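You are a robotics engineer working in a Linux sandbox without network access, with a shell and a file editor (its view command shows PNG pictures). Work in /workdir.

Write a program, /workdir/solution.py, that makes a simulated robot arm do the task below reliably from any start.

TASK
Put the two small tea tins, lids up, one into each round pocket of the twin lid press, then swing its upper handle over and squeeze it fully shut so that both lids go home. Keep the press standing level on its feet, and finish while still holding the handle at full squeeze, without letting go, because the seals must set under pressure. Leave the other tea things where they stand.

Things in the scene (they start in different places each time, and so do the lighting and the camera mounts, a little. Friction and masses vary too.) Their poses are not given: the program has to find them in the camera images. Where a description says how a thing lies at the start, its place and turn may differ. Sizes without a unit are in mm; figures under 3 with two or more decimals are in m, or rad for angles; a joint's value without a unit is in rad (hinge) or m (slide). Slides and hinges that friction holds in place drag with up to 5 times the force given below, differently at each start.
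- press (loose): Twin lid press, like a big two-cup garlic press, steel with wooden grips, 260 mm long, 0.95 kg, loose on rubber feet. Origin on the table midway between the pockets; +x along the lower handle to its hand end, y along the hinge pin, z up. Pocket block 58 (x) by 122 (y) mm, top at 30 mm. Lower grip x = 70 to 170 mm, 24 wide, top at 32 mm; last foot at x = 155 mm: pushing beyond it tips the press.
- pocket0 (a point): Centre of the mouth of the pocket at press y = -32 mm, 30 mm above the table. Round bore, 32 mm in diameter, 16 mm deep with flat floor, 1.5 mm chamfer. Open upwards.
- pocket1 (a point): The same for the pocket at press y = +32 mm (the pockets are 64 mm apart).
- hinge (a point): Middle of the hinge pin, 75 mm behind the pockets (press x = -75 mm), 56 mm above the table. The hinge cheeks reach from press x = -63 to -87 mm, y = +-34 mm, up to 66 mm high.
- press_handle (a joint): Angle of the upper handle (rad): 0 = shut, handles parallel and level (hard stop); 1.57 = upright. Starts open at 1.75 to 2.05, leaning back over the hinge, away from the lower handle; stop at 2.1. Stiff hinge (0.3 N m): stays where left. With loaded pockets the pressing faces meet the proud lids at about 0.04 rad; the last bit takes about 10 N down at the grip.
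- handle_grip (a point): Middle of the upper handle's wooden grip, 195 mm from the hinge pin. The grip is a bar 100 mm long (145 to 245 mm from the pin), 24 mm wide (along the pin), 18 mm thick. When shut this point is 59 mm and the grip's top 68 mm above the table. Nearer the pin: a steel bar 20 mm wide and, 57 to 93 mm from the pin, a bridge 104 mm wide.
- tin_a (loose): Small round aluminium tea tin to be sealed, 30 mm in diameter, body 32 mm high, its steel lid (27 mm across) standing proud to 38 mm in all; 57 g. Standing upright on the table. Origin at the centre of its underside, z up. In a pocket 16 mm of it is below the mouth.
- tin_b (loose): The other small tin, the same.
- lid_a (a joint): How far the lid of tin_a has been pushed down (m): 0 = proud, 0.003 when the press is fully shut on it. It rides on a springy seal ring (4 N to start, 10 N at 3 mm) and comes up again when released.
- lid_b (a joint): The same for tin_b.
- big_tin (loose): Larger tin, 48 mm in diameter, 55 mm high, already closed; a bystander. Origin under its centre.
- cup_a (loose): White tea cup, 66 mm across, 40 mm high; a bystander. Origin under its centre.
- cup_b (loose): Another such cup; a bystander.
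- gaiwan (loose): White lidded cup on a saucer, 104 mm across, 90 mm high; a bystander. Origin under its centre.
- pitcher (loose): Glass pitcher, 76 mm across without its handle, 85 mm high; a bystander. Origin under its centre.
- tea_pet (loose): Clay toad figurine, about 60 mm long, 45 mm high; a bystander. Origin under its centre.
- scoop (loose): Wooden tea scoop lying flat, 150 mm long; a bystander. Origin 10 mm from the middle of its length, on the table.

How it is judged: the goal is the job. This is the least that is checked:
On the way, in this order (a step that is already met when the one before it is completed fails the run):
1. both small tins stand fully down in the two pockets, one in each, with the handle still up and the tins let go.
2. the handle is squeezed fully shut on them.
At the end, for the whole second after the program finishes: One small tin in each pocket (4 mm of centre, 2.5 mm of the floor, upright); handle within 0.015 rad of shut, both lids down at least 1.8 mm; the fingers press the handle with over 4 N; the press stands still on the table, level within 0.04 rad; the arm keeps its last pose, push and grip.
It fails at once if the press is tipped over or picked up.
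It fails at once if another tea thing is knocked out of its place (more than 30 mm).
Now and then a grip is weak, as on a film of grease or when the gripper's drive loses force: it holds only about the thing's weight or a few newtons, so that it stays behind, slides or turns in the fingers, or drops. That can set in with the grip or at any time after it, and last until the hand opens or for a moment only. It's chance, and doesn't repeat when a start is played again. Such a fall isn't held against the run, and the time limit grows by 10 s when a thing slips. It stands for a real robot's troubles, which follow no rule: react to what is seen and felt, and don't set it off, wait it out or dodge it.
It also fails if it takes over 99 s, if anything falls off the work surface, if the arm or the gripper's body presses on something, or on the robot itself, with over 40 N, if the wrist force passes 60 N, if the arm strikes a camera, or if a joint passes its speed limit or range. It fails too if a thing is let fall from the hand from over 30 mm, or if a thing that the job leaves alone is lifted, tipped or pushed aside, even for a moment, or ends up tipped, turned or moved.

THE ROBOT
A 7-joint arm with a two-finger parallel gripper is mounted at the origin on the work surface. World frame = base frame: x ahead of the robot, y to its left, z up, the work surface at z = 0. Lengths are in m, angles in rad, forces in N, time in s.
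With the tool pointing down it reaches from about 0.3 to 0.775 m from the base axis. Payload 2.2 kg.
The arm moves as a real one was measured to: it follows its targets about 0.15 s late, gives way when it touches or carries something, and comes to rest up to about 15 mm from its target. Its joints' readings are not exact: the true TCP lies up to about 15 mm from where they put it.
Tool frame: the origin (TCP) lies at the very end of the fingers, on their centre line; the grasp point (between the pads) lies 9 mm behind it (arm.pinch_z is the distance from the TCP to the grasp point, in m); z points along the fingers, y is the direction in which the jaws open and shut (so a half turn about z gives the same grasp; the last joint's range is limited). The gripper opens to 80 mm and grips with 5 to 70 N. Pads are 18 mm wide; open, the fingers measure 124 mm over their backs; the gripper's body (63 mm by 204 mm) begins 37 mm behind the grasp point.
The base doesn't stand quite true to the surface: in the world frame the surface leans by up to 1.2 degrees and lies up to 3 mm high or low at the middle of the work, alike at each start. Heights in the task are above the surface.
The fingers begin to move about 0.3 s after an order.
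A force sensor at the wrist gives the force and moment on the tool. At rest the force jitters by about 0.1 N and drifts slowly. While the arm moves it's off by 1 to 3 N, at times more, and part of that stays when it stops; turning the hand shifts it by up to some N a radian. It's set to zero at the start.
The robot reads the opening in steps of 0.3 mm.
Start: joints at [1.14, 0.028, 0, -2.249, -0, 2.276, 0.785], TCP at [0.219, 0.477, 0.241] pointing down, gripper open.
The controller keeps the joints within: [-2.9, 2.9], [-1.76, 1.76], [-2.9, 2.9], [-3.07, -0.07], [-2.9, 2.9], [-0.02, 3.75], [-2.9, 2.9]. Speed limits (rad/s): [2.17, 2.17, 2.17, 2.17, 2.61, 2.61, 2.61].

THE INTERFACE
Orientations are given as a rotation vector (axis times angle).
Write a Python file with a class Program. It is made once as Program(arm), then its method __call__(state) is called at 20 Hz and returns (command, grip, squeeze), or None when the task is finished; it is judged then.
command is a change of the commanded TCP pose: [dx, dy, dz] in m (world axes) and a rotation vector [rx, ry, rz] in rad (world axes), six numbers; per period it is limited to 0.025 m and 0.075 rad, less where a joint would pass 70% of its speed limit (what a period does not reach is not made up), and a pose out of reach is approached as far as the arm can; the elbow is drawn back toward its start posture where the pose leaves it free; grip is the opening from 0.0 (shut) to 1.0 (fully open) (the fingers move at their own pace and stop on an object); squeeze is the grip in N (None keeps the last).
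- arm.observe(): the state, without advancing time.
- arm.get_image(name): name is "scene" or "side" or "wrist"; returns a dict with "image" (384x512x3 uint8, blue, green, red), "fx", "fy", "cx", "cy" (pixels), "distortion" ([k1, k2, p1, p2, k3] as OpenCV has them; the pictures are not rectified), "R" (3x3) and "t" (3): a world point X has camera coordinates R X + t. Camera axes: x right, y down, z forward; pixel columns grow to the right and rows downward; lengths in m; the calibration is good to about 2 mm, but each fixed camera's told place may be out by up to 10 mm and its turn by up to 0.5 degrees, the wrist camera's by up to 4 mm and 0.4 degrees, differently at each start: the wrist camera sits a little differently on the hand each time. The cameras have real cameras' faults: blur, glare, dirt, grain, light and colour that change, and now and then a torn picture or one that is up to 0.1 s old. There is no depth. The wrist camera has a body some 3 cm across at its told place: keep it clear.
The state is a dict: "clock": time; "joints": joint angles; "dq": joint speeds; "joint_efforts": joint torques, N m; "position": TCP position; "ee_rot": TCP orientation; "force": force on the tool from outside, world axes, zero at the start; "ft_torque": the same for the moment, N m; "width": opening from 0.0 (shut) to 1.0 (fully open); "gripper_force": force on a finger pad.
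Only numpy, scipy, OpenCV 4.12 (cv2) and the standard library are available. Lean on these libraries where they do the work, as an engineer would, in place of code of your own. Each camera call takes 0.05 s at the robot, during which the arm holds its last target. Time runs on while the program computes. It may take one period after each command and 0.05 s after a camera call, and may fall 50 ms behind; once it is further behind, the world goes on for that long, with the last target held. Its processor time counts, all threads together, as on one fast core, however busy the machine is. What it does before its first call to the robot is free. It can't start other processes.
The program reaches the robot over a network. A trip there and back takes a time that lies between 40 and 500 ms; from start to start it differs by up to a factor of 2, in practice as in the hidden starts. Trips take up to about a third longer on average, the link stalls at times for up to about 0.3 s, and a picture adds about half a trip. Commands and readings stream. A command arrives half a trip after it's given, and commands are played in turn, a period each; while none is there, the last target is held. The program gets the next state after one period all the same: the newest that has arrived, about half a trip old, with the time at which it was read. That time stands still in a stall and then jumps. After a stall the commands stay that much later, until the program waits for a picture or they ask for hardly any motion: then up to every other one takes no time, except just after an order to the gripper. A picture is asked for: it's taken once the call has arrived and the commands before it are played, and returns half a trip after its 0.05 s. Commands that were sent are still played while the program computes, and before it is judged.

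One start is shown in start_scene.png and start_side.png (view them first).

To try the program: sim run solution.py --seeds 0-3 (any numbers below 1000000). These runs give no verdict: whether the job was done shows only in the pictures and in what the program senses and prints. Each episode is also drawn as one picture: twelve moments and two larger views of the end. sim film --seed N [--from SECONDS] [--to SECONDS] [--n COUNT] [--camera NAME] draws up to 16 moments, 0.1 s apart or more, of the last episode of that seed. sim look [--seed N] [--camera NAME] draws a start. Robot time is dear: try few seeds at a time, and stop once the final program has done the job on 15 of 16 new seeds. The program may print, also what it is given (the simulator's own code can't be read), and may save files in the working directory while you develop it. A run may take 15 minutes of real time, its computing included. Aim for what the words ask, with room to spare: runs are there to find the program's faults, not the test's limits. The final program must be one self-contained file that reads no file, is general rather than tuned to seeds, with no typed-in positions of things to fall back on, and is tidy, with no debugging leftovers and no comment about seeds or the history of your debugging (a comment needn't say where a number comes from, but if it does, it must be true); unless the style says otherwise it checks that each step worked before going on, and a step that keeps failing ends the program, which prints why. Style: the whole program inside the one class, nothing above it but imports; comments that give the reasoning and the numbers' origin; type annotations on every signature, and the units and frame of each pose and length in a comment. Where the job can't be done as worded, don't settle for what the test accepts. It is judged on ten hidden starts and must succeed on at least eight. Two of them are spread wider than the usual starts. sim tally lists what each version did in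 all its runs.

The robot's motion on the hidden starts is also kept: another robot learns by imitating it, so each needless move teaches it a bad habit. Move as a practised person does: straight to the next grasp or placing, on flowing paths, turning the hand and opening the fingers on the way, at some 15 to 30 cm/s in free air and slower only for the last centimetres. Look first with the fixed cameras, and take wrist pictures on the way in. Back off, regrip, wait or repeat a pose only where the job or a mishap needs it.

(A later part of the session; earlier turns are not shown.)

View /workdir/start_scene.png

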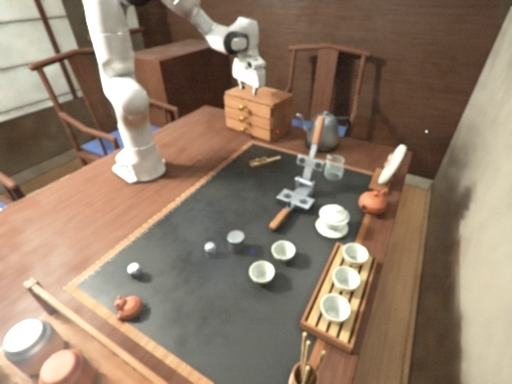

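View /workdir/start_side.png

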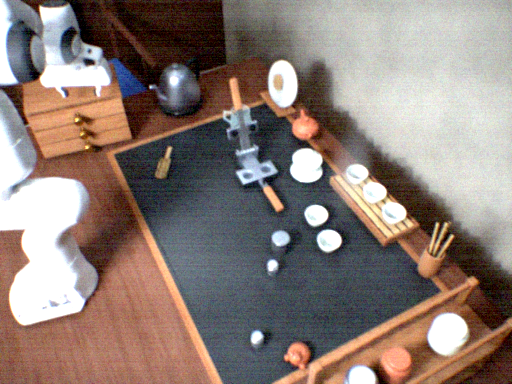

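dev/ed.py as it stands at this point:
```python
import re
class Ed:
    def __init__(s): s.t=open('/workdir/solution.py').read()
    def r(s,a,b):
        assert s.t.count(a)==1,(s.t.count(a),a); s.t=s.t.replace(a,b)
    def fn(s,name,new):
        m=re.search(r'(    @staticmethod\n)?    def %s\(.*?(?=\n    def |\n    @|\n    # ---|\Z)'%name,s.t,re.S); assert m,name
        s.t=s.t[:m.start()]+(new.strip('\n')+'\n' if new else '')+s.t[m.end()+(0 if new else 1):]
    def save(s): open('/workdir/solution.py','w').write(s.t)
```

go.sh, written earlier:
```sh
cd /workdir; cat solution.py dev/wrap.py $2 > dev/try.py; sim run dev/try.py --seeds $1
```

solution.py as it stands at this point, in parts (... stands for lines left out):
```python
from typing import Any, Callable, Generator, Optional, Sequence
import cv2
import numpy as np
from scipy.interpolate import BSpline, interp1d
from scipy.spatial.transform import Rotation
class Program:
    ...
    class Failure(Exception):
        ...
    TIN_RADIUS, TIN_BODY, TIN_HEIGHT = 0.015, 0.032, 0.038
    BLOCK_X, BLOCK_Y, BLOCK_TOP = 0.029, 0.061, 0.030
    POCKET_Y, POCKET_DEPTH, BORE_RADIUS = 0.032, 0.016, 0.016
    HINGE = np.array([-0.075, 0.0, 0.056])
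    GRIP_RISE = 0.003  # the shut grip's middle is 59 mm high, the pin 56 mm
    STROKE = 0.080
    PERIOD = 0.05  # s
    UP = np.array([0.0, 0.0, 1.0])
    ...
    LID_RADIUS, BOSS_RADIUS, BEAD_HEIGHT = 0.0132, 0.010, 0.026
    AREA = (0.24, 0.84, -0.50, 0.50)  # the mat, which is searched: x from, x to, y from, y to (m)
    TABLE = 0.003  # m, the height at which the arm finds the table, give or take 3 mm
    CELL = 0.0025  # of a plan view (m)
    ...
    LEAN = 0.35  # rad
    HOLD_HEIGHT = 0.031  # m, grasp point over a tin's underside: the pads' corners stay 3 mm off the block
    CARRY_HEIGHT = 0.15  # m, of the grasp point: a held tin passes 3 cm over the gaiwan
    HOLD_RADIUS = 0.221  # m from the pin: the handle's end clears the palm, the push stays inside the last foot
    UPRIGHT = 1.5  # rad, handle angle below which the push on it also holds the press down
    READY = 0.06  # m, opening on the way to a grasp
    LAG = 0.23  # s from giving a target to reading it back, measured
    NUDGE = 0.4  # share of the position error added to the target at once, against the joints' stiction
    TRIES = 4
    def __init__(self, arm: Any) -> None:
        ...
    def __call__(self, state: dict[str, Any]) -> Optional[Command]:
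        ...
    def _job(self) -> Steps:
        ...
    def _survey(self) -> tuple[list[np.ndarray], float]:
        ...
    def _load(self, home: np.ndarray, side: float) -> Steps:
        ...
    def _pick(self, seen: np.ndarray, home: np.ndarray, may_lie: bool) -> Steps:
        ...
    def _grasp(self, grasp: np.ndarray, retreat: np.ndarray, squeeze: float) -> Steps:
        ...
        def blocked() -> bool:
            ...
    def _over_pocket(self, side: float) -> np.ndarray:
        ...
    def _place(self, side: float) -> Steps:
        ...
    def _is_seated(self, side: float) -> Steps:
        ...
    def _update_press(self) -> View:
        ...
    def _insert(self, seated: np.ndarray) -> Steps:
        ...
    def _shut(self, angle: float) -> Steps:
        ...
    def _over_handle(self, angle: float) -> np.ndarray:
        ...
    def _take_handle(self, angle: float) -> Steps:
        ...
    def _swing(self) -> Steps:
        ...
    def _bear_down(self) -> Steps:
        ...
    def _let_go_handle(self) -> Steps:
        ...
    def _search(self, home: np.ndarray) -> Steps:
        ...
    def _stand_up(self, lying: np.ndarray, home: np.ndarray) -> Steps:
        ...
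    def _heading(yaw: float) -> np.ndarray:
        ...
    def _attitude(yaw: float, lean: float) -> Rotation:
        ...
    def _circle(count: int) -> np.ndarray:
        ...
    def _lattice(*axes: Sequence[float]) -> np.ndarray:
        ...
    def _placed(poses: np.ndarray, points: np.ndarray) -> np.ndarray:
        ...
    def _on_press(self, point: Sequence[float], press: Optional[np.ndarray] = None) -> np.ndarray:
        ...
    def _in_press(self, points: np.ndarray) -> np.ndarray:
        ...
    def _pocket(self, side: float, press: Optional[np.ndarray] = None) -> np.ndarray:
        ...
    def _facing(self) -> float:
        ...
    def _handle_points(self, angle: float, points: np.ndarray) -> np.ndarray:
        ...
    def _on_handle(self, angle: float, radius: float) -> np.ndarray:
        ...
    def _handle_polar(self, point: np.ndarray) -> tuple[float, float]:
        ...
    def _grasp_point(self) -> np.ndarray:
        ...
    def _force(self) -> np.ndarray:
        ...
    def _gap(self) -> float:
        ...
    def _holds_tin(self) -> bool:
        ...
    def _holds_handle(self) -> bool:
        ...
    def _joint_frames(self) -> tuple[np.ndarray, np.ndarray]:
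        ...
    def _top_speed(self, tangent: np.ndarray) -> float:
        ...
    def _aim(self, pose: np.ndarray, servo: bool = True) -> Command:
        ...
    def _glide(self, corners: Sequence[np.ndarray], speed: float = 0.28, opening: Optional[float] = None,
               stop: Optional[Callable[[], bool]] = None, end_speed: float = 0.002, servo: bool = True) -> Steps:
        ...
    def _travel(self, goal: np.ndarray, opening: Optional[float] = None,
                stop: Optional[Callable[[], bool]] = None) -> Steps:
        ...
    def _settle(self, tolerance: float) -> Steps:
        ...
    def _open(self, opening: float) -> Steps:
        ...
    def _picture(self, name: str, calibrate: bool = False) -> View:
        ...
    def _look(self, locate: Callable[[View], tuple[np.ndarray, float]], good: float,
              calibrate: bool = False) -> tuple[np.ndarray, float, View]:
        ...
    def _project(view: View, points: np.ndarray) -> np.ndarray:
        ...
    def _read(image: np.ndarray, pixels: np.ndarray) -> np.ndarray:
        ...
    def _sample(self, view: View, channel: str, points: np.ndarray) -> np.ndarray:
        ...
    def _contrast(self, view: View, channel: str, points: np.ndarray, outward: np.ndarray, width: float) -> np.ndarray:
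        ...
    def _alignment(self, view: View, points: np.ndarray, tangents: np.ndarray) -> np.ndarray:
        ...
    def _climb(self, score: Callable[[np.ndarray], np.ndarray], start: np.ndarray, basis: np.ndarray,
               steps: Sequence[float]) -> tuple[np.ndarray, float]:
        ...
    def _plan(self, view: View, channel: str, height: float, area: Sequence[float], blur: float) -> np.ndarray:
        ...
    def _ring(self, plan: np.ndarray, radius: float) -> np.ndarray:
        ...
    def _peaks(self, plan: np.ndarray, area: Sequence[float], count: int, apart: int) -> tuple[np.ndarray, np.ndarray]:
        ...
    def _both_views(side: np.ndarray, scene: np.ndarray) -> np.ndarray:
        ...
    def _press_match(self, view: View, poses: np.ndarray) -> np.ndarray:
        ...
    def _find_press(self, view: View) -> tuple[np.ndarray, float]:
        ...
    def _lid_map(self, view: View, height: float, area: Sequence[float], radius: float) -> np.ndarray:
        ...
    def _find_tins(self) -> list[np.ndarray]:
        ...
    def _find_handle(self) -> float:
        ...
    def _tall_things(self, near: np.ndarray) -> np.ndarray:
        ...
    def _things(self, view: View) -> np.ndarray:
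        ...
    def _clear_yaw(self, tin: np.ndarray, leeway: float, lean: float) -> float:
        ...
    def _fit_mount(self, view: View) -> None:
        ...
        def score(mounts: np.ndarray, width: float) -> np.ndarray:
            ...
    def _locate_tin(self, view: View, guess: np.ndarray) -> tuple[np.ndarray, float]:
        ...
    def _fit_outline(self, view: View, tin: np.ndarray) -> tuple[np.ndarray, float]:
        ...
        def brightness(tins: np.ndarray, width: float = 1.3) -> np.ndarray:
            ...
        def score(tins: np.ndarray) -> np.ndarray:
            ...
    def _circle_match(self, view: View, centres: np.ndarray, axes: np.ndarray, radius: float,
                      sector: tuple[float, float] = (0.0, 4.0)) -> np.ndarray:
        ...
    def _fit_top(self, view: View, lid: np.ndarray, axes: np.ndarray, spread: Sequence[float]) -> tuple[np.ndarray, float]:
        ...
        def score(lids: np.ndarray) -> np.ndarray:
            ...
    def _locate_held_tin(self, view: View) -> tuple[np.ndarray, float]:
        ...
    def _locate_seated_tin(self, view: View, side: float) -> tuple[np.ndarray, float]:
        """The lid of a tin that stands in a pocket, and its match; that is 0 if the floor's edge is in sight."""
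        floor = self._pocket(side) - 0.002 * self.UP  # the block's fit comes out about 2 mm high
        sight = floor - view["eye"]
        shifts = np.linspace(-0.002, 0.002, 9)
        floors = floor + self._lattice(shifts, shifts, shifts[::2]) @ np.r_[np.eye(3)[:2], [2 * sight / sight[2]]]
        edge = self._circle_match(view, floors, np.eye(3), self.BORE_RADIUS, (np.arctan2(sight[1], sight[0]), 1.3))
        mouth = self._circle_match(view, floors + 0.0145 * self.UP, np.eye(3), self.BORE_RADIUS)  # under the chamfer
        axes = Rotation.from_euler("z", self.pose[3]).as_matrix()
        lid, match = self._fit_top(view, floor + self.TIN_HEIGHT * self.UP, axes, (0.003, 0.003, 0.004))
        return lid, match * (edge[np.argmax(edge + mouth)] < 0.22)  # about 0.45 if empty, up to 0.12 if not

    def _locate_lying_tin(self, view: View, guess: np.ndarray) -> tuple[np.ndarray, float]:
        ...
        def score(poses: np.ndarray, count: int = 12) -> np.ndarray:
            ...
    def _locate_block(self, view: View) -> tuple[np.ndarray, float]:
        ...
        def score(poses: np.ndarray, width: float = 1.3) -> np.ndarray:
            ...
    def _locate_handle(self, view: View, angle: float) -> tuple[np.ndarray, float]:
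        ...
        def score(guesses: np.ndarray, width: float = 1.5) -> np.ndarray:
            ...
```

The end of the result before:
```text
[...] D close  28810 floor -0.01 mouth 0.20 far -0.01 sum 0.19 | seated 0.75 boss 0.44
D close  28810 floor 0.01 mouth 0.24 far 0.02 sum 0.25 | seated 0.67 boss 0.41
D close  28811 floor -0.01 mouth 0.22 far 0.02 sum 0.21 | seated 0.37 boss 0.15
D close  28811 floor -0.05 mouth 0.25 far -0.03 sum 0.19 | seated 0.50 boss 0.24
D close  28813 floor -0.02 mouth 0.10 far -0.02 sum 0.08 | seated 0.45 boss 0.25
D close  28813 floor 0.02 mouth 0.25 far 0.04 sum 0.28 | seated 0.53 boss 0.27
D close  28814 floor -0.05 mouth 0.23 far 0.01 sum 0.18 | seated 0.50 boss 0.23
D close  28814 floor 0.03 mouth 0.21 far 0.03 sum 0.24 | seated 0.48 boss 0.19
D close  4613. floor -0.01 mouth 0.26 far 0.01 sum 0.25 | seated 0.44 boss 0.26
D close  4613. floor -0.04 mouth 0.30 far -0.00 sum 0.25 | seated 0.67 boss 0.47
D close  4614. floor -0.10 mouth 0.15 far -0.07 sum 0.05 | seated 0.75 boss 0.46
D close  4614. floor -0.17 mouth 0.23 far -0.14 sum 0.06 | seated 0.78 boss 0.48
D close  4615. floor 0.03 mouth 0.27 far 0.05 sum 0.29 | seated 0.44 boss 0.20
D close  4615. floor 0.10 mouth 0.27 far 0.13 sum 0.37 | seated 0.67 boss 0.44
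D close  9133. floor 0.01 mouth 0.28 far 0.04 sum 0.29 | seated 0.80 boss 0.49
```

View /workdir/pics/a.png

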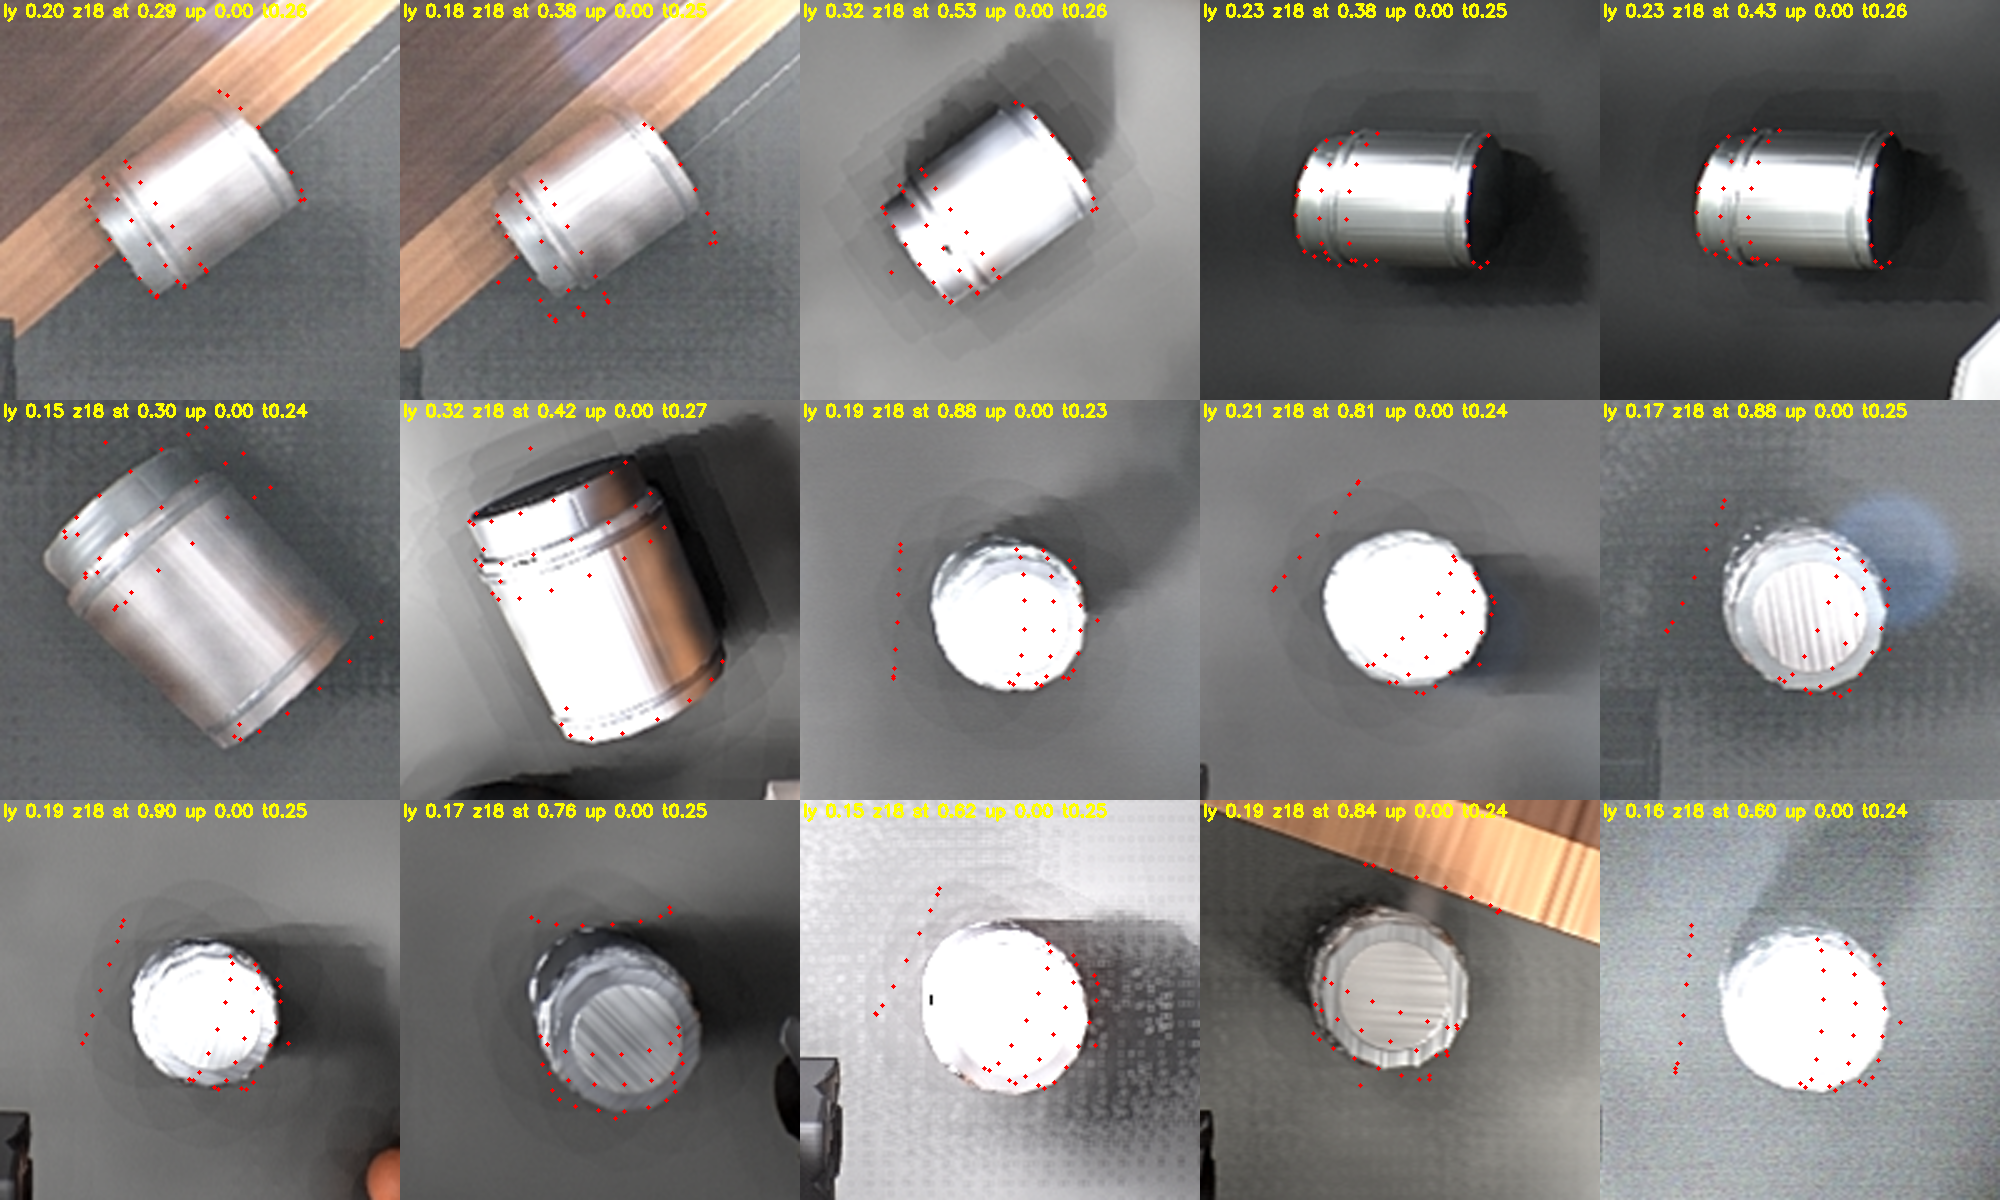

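```bash
cd /workdir; cat > /tmp/e.py <<'E'
import sys; sys.path.insert(0,'dev')
from ed import Ed
e=Ed()
e.r('''        mouth = self._circle_match(view, floors + 0.0145 * self.UP, np.eye(3), self.BORE_RADIUS)  # under the chamfer
''','')
e.r("(edge[np.argmax(edge + mouth)] < 0.22)  # about 0.45 if empty, up to 0.12 if not","(edge.max() < 0.19)  # from 0.21 up if empty, up to 0.15 if not")
e.save()
E
python3 /tmp/e.py; sed -i 's/_is_loaded/_is_seated/' dev/wrap.py; bash dev/go.sh 9,10,12 dev/drop.py
```

```text
seed 9: ran (53.15 s, 1.21 s of it while the program computed)
  peaks (forces smoothed over 0.04 s; joint_speed as a share of its limit): {'wrist_N': 31.59, 'joint_speed': 0.69}
  printed:
    0.6 _survey (([ 480. -250.    0.] [ 537.5 -340.     0. ]) 1.990) 
    log 13125
    5.3 _locate_tin ([ 492.1 -263.8    4.2] 0.923) 
    6.8 _pick True 
    drop at 17
    The tin slipped or is not seated; looking for it.
    10.0 _search ([ 475.  -277.5    0. ] [ 327.5 -107.5    0. ]) 
    11.9 _locate_tin ([ 456.  -286.2    1.8] 0.056) 
    12.2 _locate_tin ([ 457.4 -299.9    2.1] 0.059) 
    12.4 _locate_tin ([ 457.7 -299.5    2.4] 0.067) 
    12.4 _locate_lying_tin ([ 462.7 -323.3   18.  4439.7] 0.074) 
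    12.4 _pick False 
    14.6 _locate_tin ([ 333.4 -118.5    3.9] 0.416) 
    14.7 _locate_tin ([ 334.1 -119.4    0.6] 0.414) 
    14.9 _locate_tin ([ 341.4 -112.1    1.5] 0.335) 
    14.9 _locate_lying_tin ([ 342.6 -118.9   18.  1025.4] 0.243) 
    23.8 _stand_up None 
    25.5 _locate_tin ([ 494.2 -263.6    1.8] 0.866) 
    27.1 _pick True 
    27.1 _pick True 
    29.0 _locate_block ([ 464.6  -54.2    2.4 4438.9] 0.701) 
    29.0 _locate_held_tin ([-12.1   1.2  31.7] 0.015) [ -0.5  -1.2 -33.9]0.768
    31.7 _insert True [ 0.9 -1.1 -5.1] T2.6
    32.4 _locate_seated_tin ([435.4 -47.1  48.8] 0.746) [  1.  -30.   -5.6]
    32.4 _is_seated True 
    34.7 _locate_tin ([ 545.2 -359.3    6.6] 0.908) 
    36.2 _pick True 
    38.4 _locate_block ([ 464.6  -54.4    2.  4441.9] 0.651) 
    38.4 _locate_held_tin ([-13.5   1.   32.3] 0.015) [ -1.7  -1.  -35. ]0.673
    41.1 _insert True [ 1.2 -0.3 -2.7] T2.7
    41.8 _locate_seated_tin ([496.6 -61.4  53.8] 0.587) [-1.8 32.7 -0.2]
    41.8 _is_seated True 
    44.5 _locate_handle ([504.8 106.7 259.7] 0.310) polar(1.981 0.221)
    50.1 _swing True polar (0.098 0.227) F[ 0.8 -7.5  6.8] gap 23.2
    51.4 _bear_down True polar (-0.044 0.229) F[-8.2  0.7 30.5] gap 22.9
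    Both tins are in, and the handle is held at full squeeze.
seed 10: ran (51.25 s, 0.81 s of it while the program computed)
  peaks (forces smoothed over 0.04 s; joint_speed as a share of its limit): {'wrist_N': 27.08, 'joint_speed': 0.62}
  printed:
    0.4 _survey (([ 610. -285.    0.] [ 330.  -352.5    0. ]) 1.900) 
    log 13126
    5.1 _locate_tin ([ 615.3 -307.3    7.8] 0.789) 
    6.5 _pick True 
    drop at 13
    The tin slipped or is not seated; looking for it.
    9.4 _search ([502.5 -72.5   0. ] [ 640. -300.    0.]) 
    10.9 _locate_tin ([510.4 -88.    4.5] 0.539) 
    10.9 _locate_lying_tin ([ 514.4  -92.8   18.  5241.4] 0.341) 
    21.3 _stand_up None 
    22.9 _locate_tin ([ 616.6 -311.8    5.1] 0.895) 
    24.4 _pick True 
    24.4 _pick True 
    26.3 _locate_block ([ 664.2  -48.7    7.5 4507. ] 0.728) 
    26.3 _locate_held_tin ([-11.3   0.2  28.1] 0.035) [ -1.   -0.2 -30.2]0.779
    29.0 _insert True [ 0.8  0.1 -3.6] T2.7
    29.7 _locate_seated_tin ([634.  -40.7  56.8] 0.737) [ -1.7 -31.2  -2.7]
    29.7 _is_seated True 
    32.4 _locate_tin ([ 331.5 -371.3    1.8] 0.907) 
    34.0 _pick True 
    36.9 _locate_block ([ 664.1  -48.8    8.1 4502.5] 0.769) 
    36.9 _locate_held_tin ([-11.9   0.2  27.9] 0.040) [ -1.6  -0.2 -30.2]0.735
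    39.6 _insert True [ 0.3 -0.6 -3.2] T2.7
    40.2 _locate_seated_tin ([696.4 -54.4  57.4] 0.737) [-1.2 32.7 -2.7]
    40.2 _is_seated True 
    42.6 _locate_handle ([690.5  98.9 266.1] 0.418) polar(1.912 0.215)
    48.0 _swing True polar (0.091 0.221) F[ 1.6 -7.3  6.9] gap 22.9
    49.6 _bear_down True polar (-0.064 0.223) F[-5.9 -0.2 25.9] gap 22.6
    Both tins are in, and the handle is held at full squeeze.
seed 12: ran (52.67 s, 0.77 s of it while the program computed)
  peaks (forces smoothed over 0.04 s; joint_speed as a share of its limit): {'wrist_N': 29.26, 'joint_speed': 0.69}
  printed:
    0.5 _survey (([ 482.5 -190.     0. ] [ 532.5 -427.5    0. ]) 1.850) 
    log 13128
    5.0 _locate_tin ([ 492.6 -200.     4.5] 0.955) 
    6.4 _pick True 
    drop at 27
    The tin slipped or is not seated; looking for it.
    9.9 _search ([472.5 110.    0. ] [567.5 -17.5   0. ]) 
    11.5 _locate_tin ([477.3 106.4   2.1] 0.473) 
    11.6 _locate_tin ([487.6 106.7   3.9] 0.538) 
    11.6 _locate_lying_tin ([ 483.2  104.    18.  3101.2] 0.326) 
    21.7 _stand_up None 
    23.4 _locate_tin ([ 497.5 -204.     3.6] 0.905) 
    24.9 _pick True 
    24.9 _pick True 
    27.1 _locate_block ([ 613.1  131.     4.8 4631.9] 0.716) 
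    27.1 _locate_held_tin ([-11.3   0.2  31.2] 0.015) [  0.1  -0.2 -33.2]0.865
    29.7 _insert True [ 0.8  0.5 -4.3] T2.5
    30.4 _locate_seated_tin ([582.4 134.3  51.9] 0.873) [ -0.8 -30.8  -4.9]
    30.4 _is_seated True 
    33.8 _locate_tin ([ 537.2 -442.8    7.8] 0.835) 
    35.3 _pick True 
    38.3 _locate_block ([ 613.8  132.8    5.  4627.4] 0.672) 
    38.3 _locate_held_tin ([-13.    0.2  30.2] 0.015) [ -1.8  -0.2 -32.8]0.836
    40.8 _insert True [ 0.7  0.1 -3. ] T2.4
    41.5 _locate_seated_tin ([646.  129.6  53.2] 0.740) [ 0.4 32.4 -3.8]
    41.5 _is_seated True 
    44.0 _locate_handle ([619.9 275.1 271. ] 0.486) polar(1.867 0.220)
    49.3 _swing True polar (0.087 0.228) F[ 3.3 -5.8  5.1] gap 23.2
    51.0 _bear_down True polar (-0.050 0.229) F[-5.2 -1.6 26.1] gap 22.9
    Both tins are in, and the handle is held at full squeeze.
seed 9 drawn, picture: /workdir/pics/film_55_9.png
seed 10 drawn, picture: /workdir/pics/film_55_10.png
seed 12 drawn, picture: /workdir/pics/film_55_12.png
3 run
```

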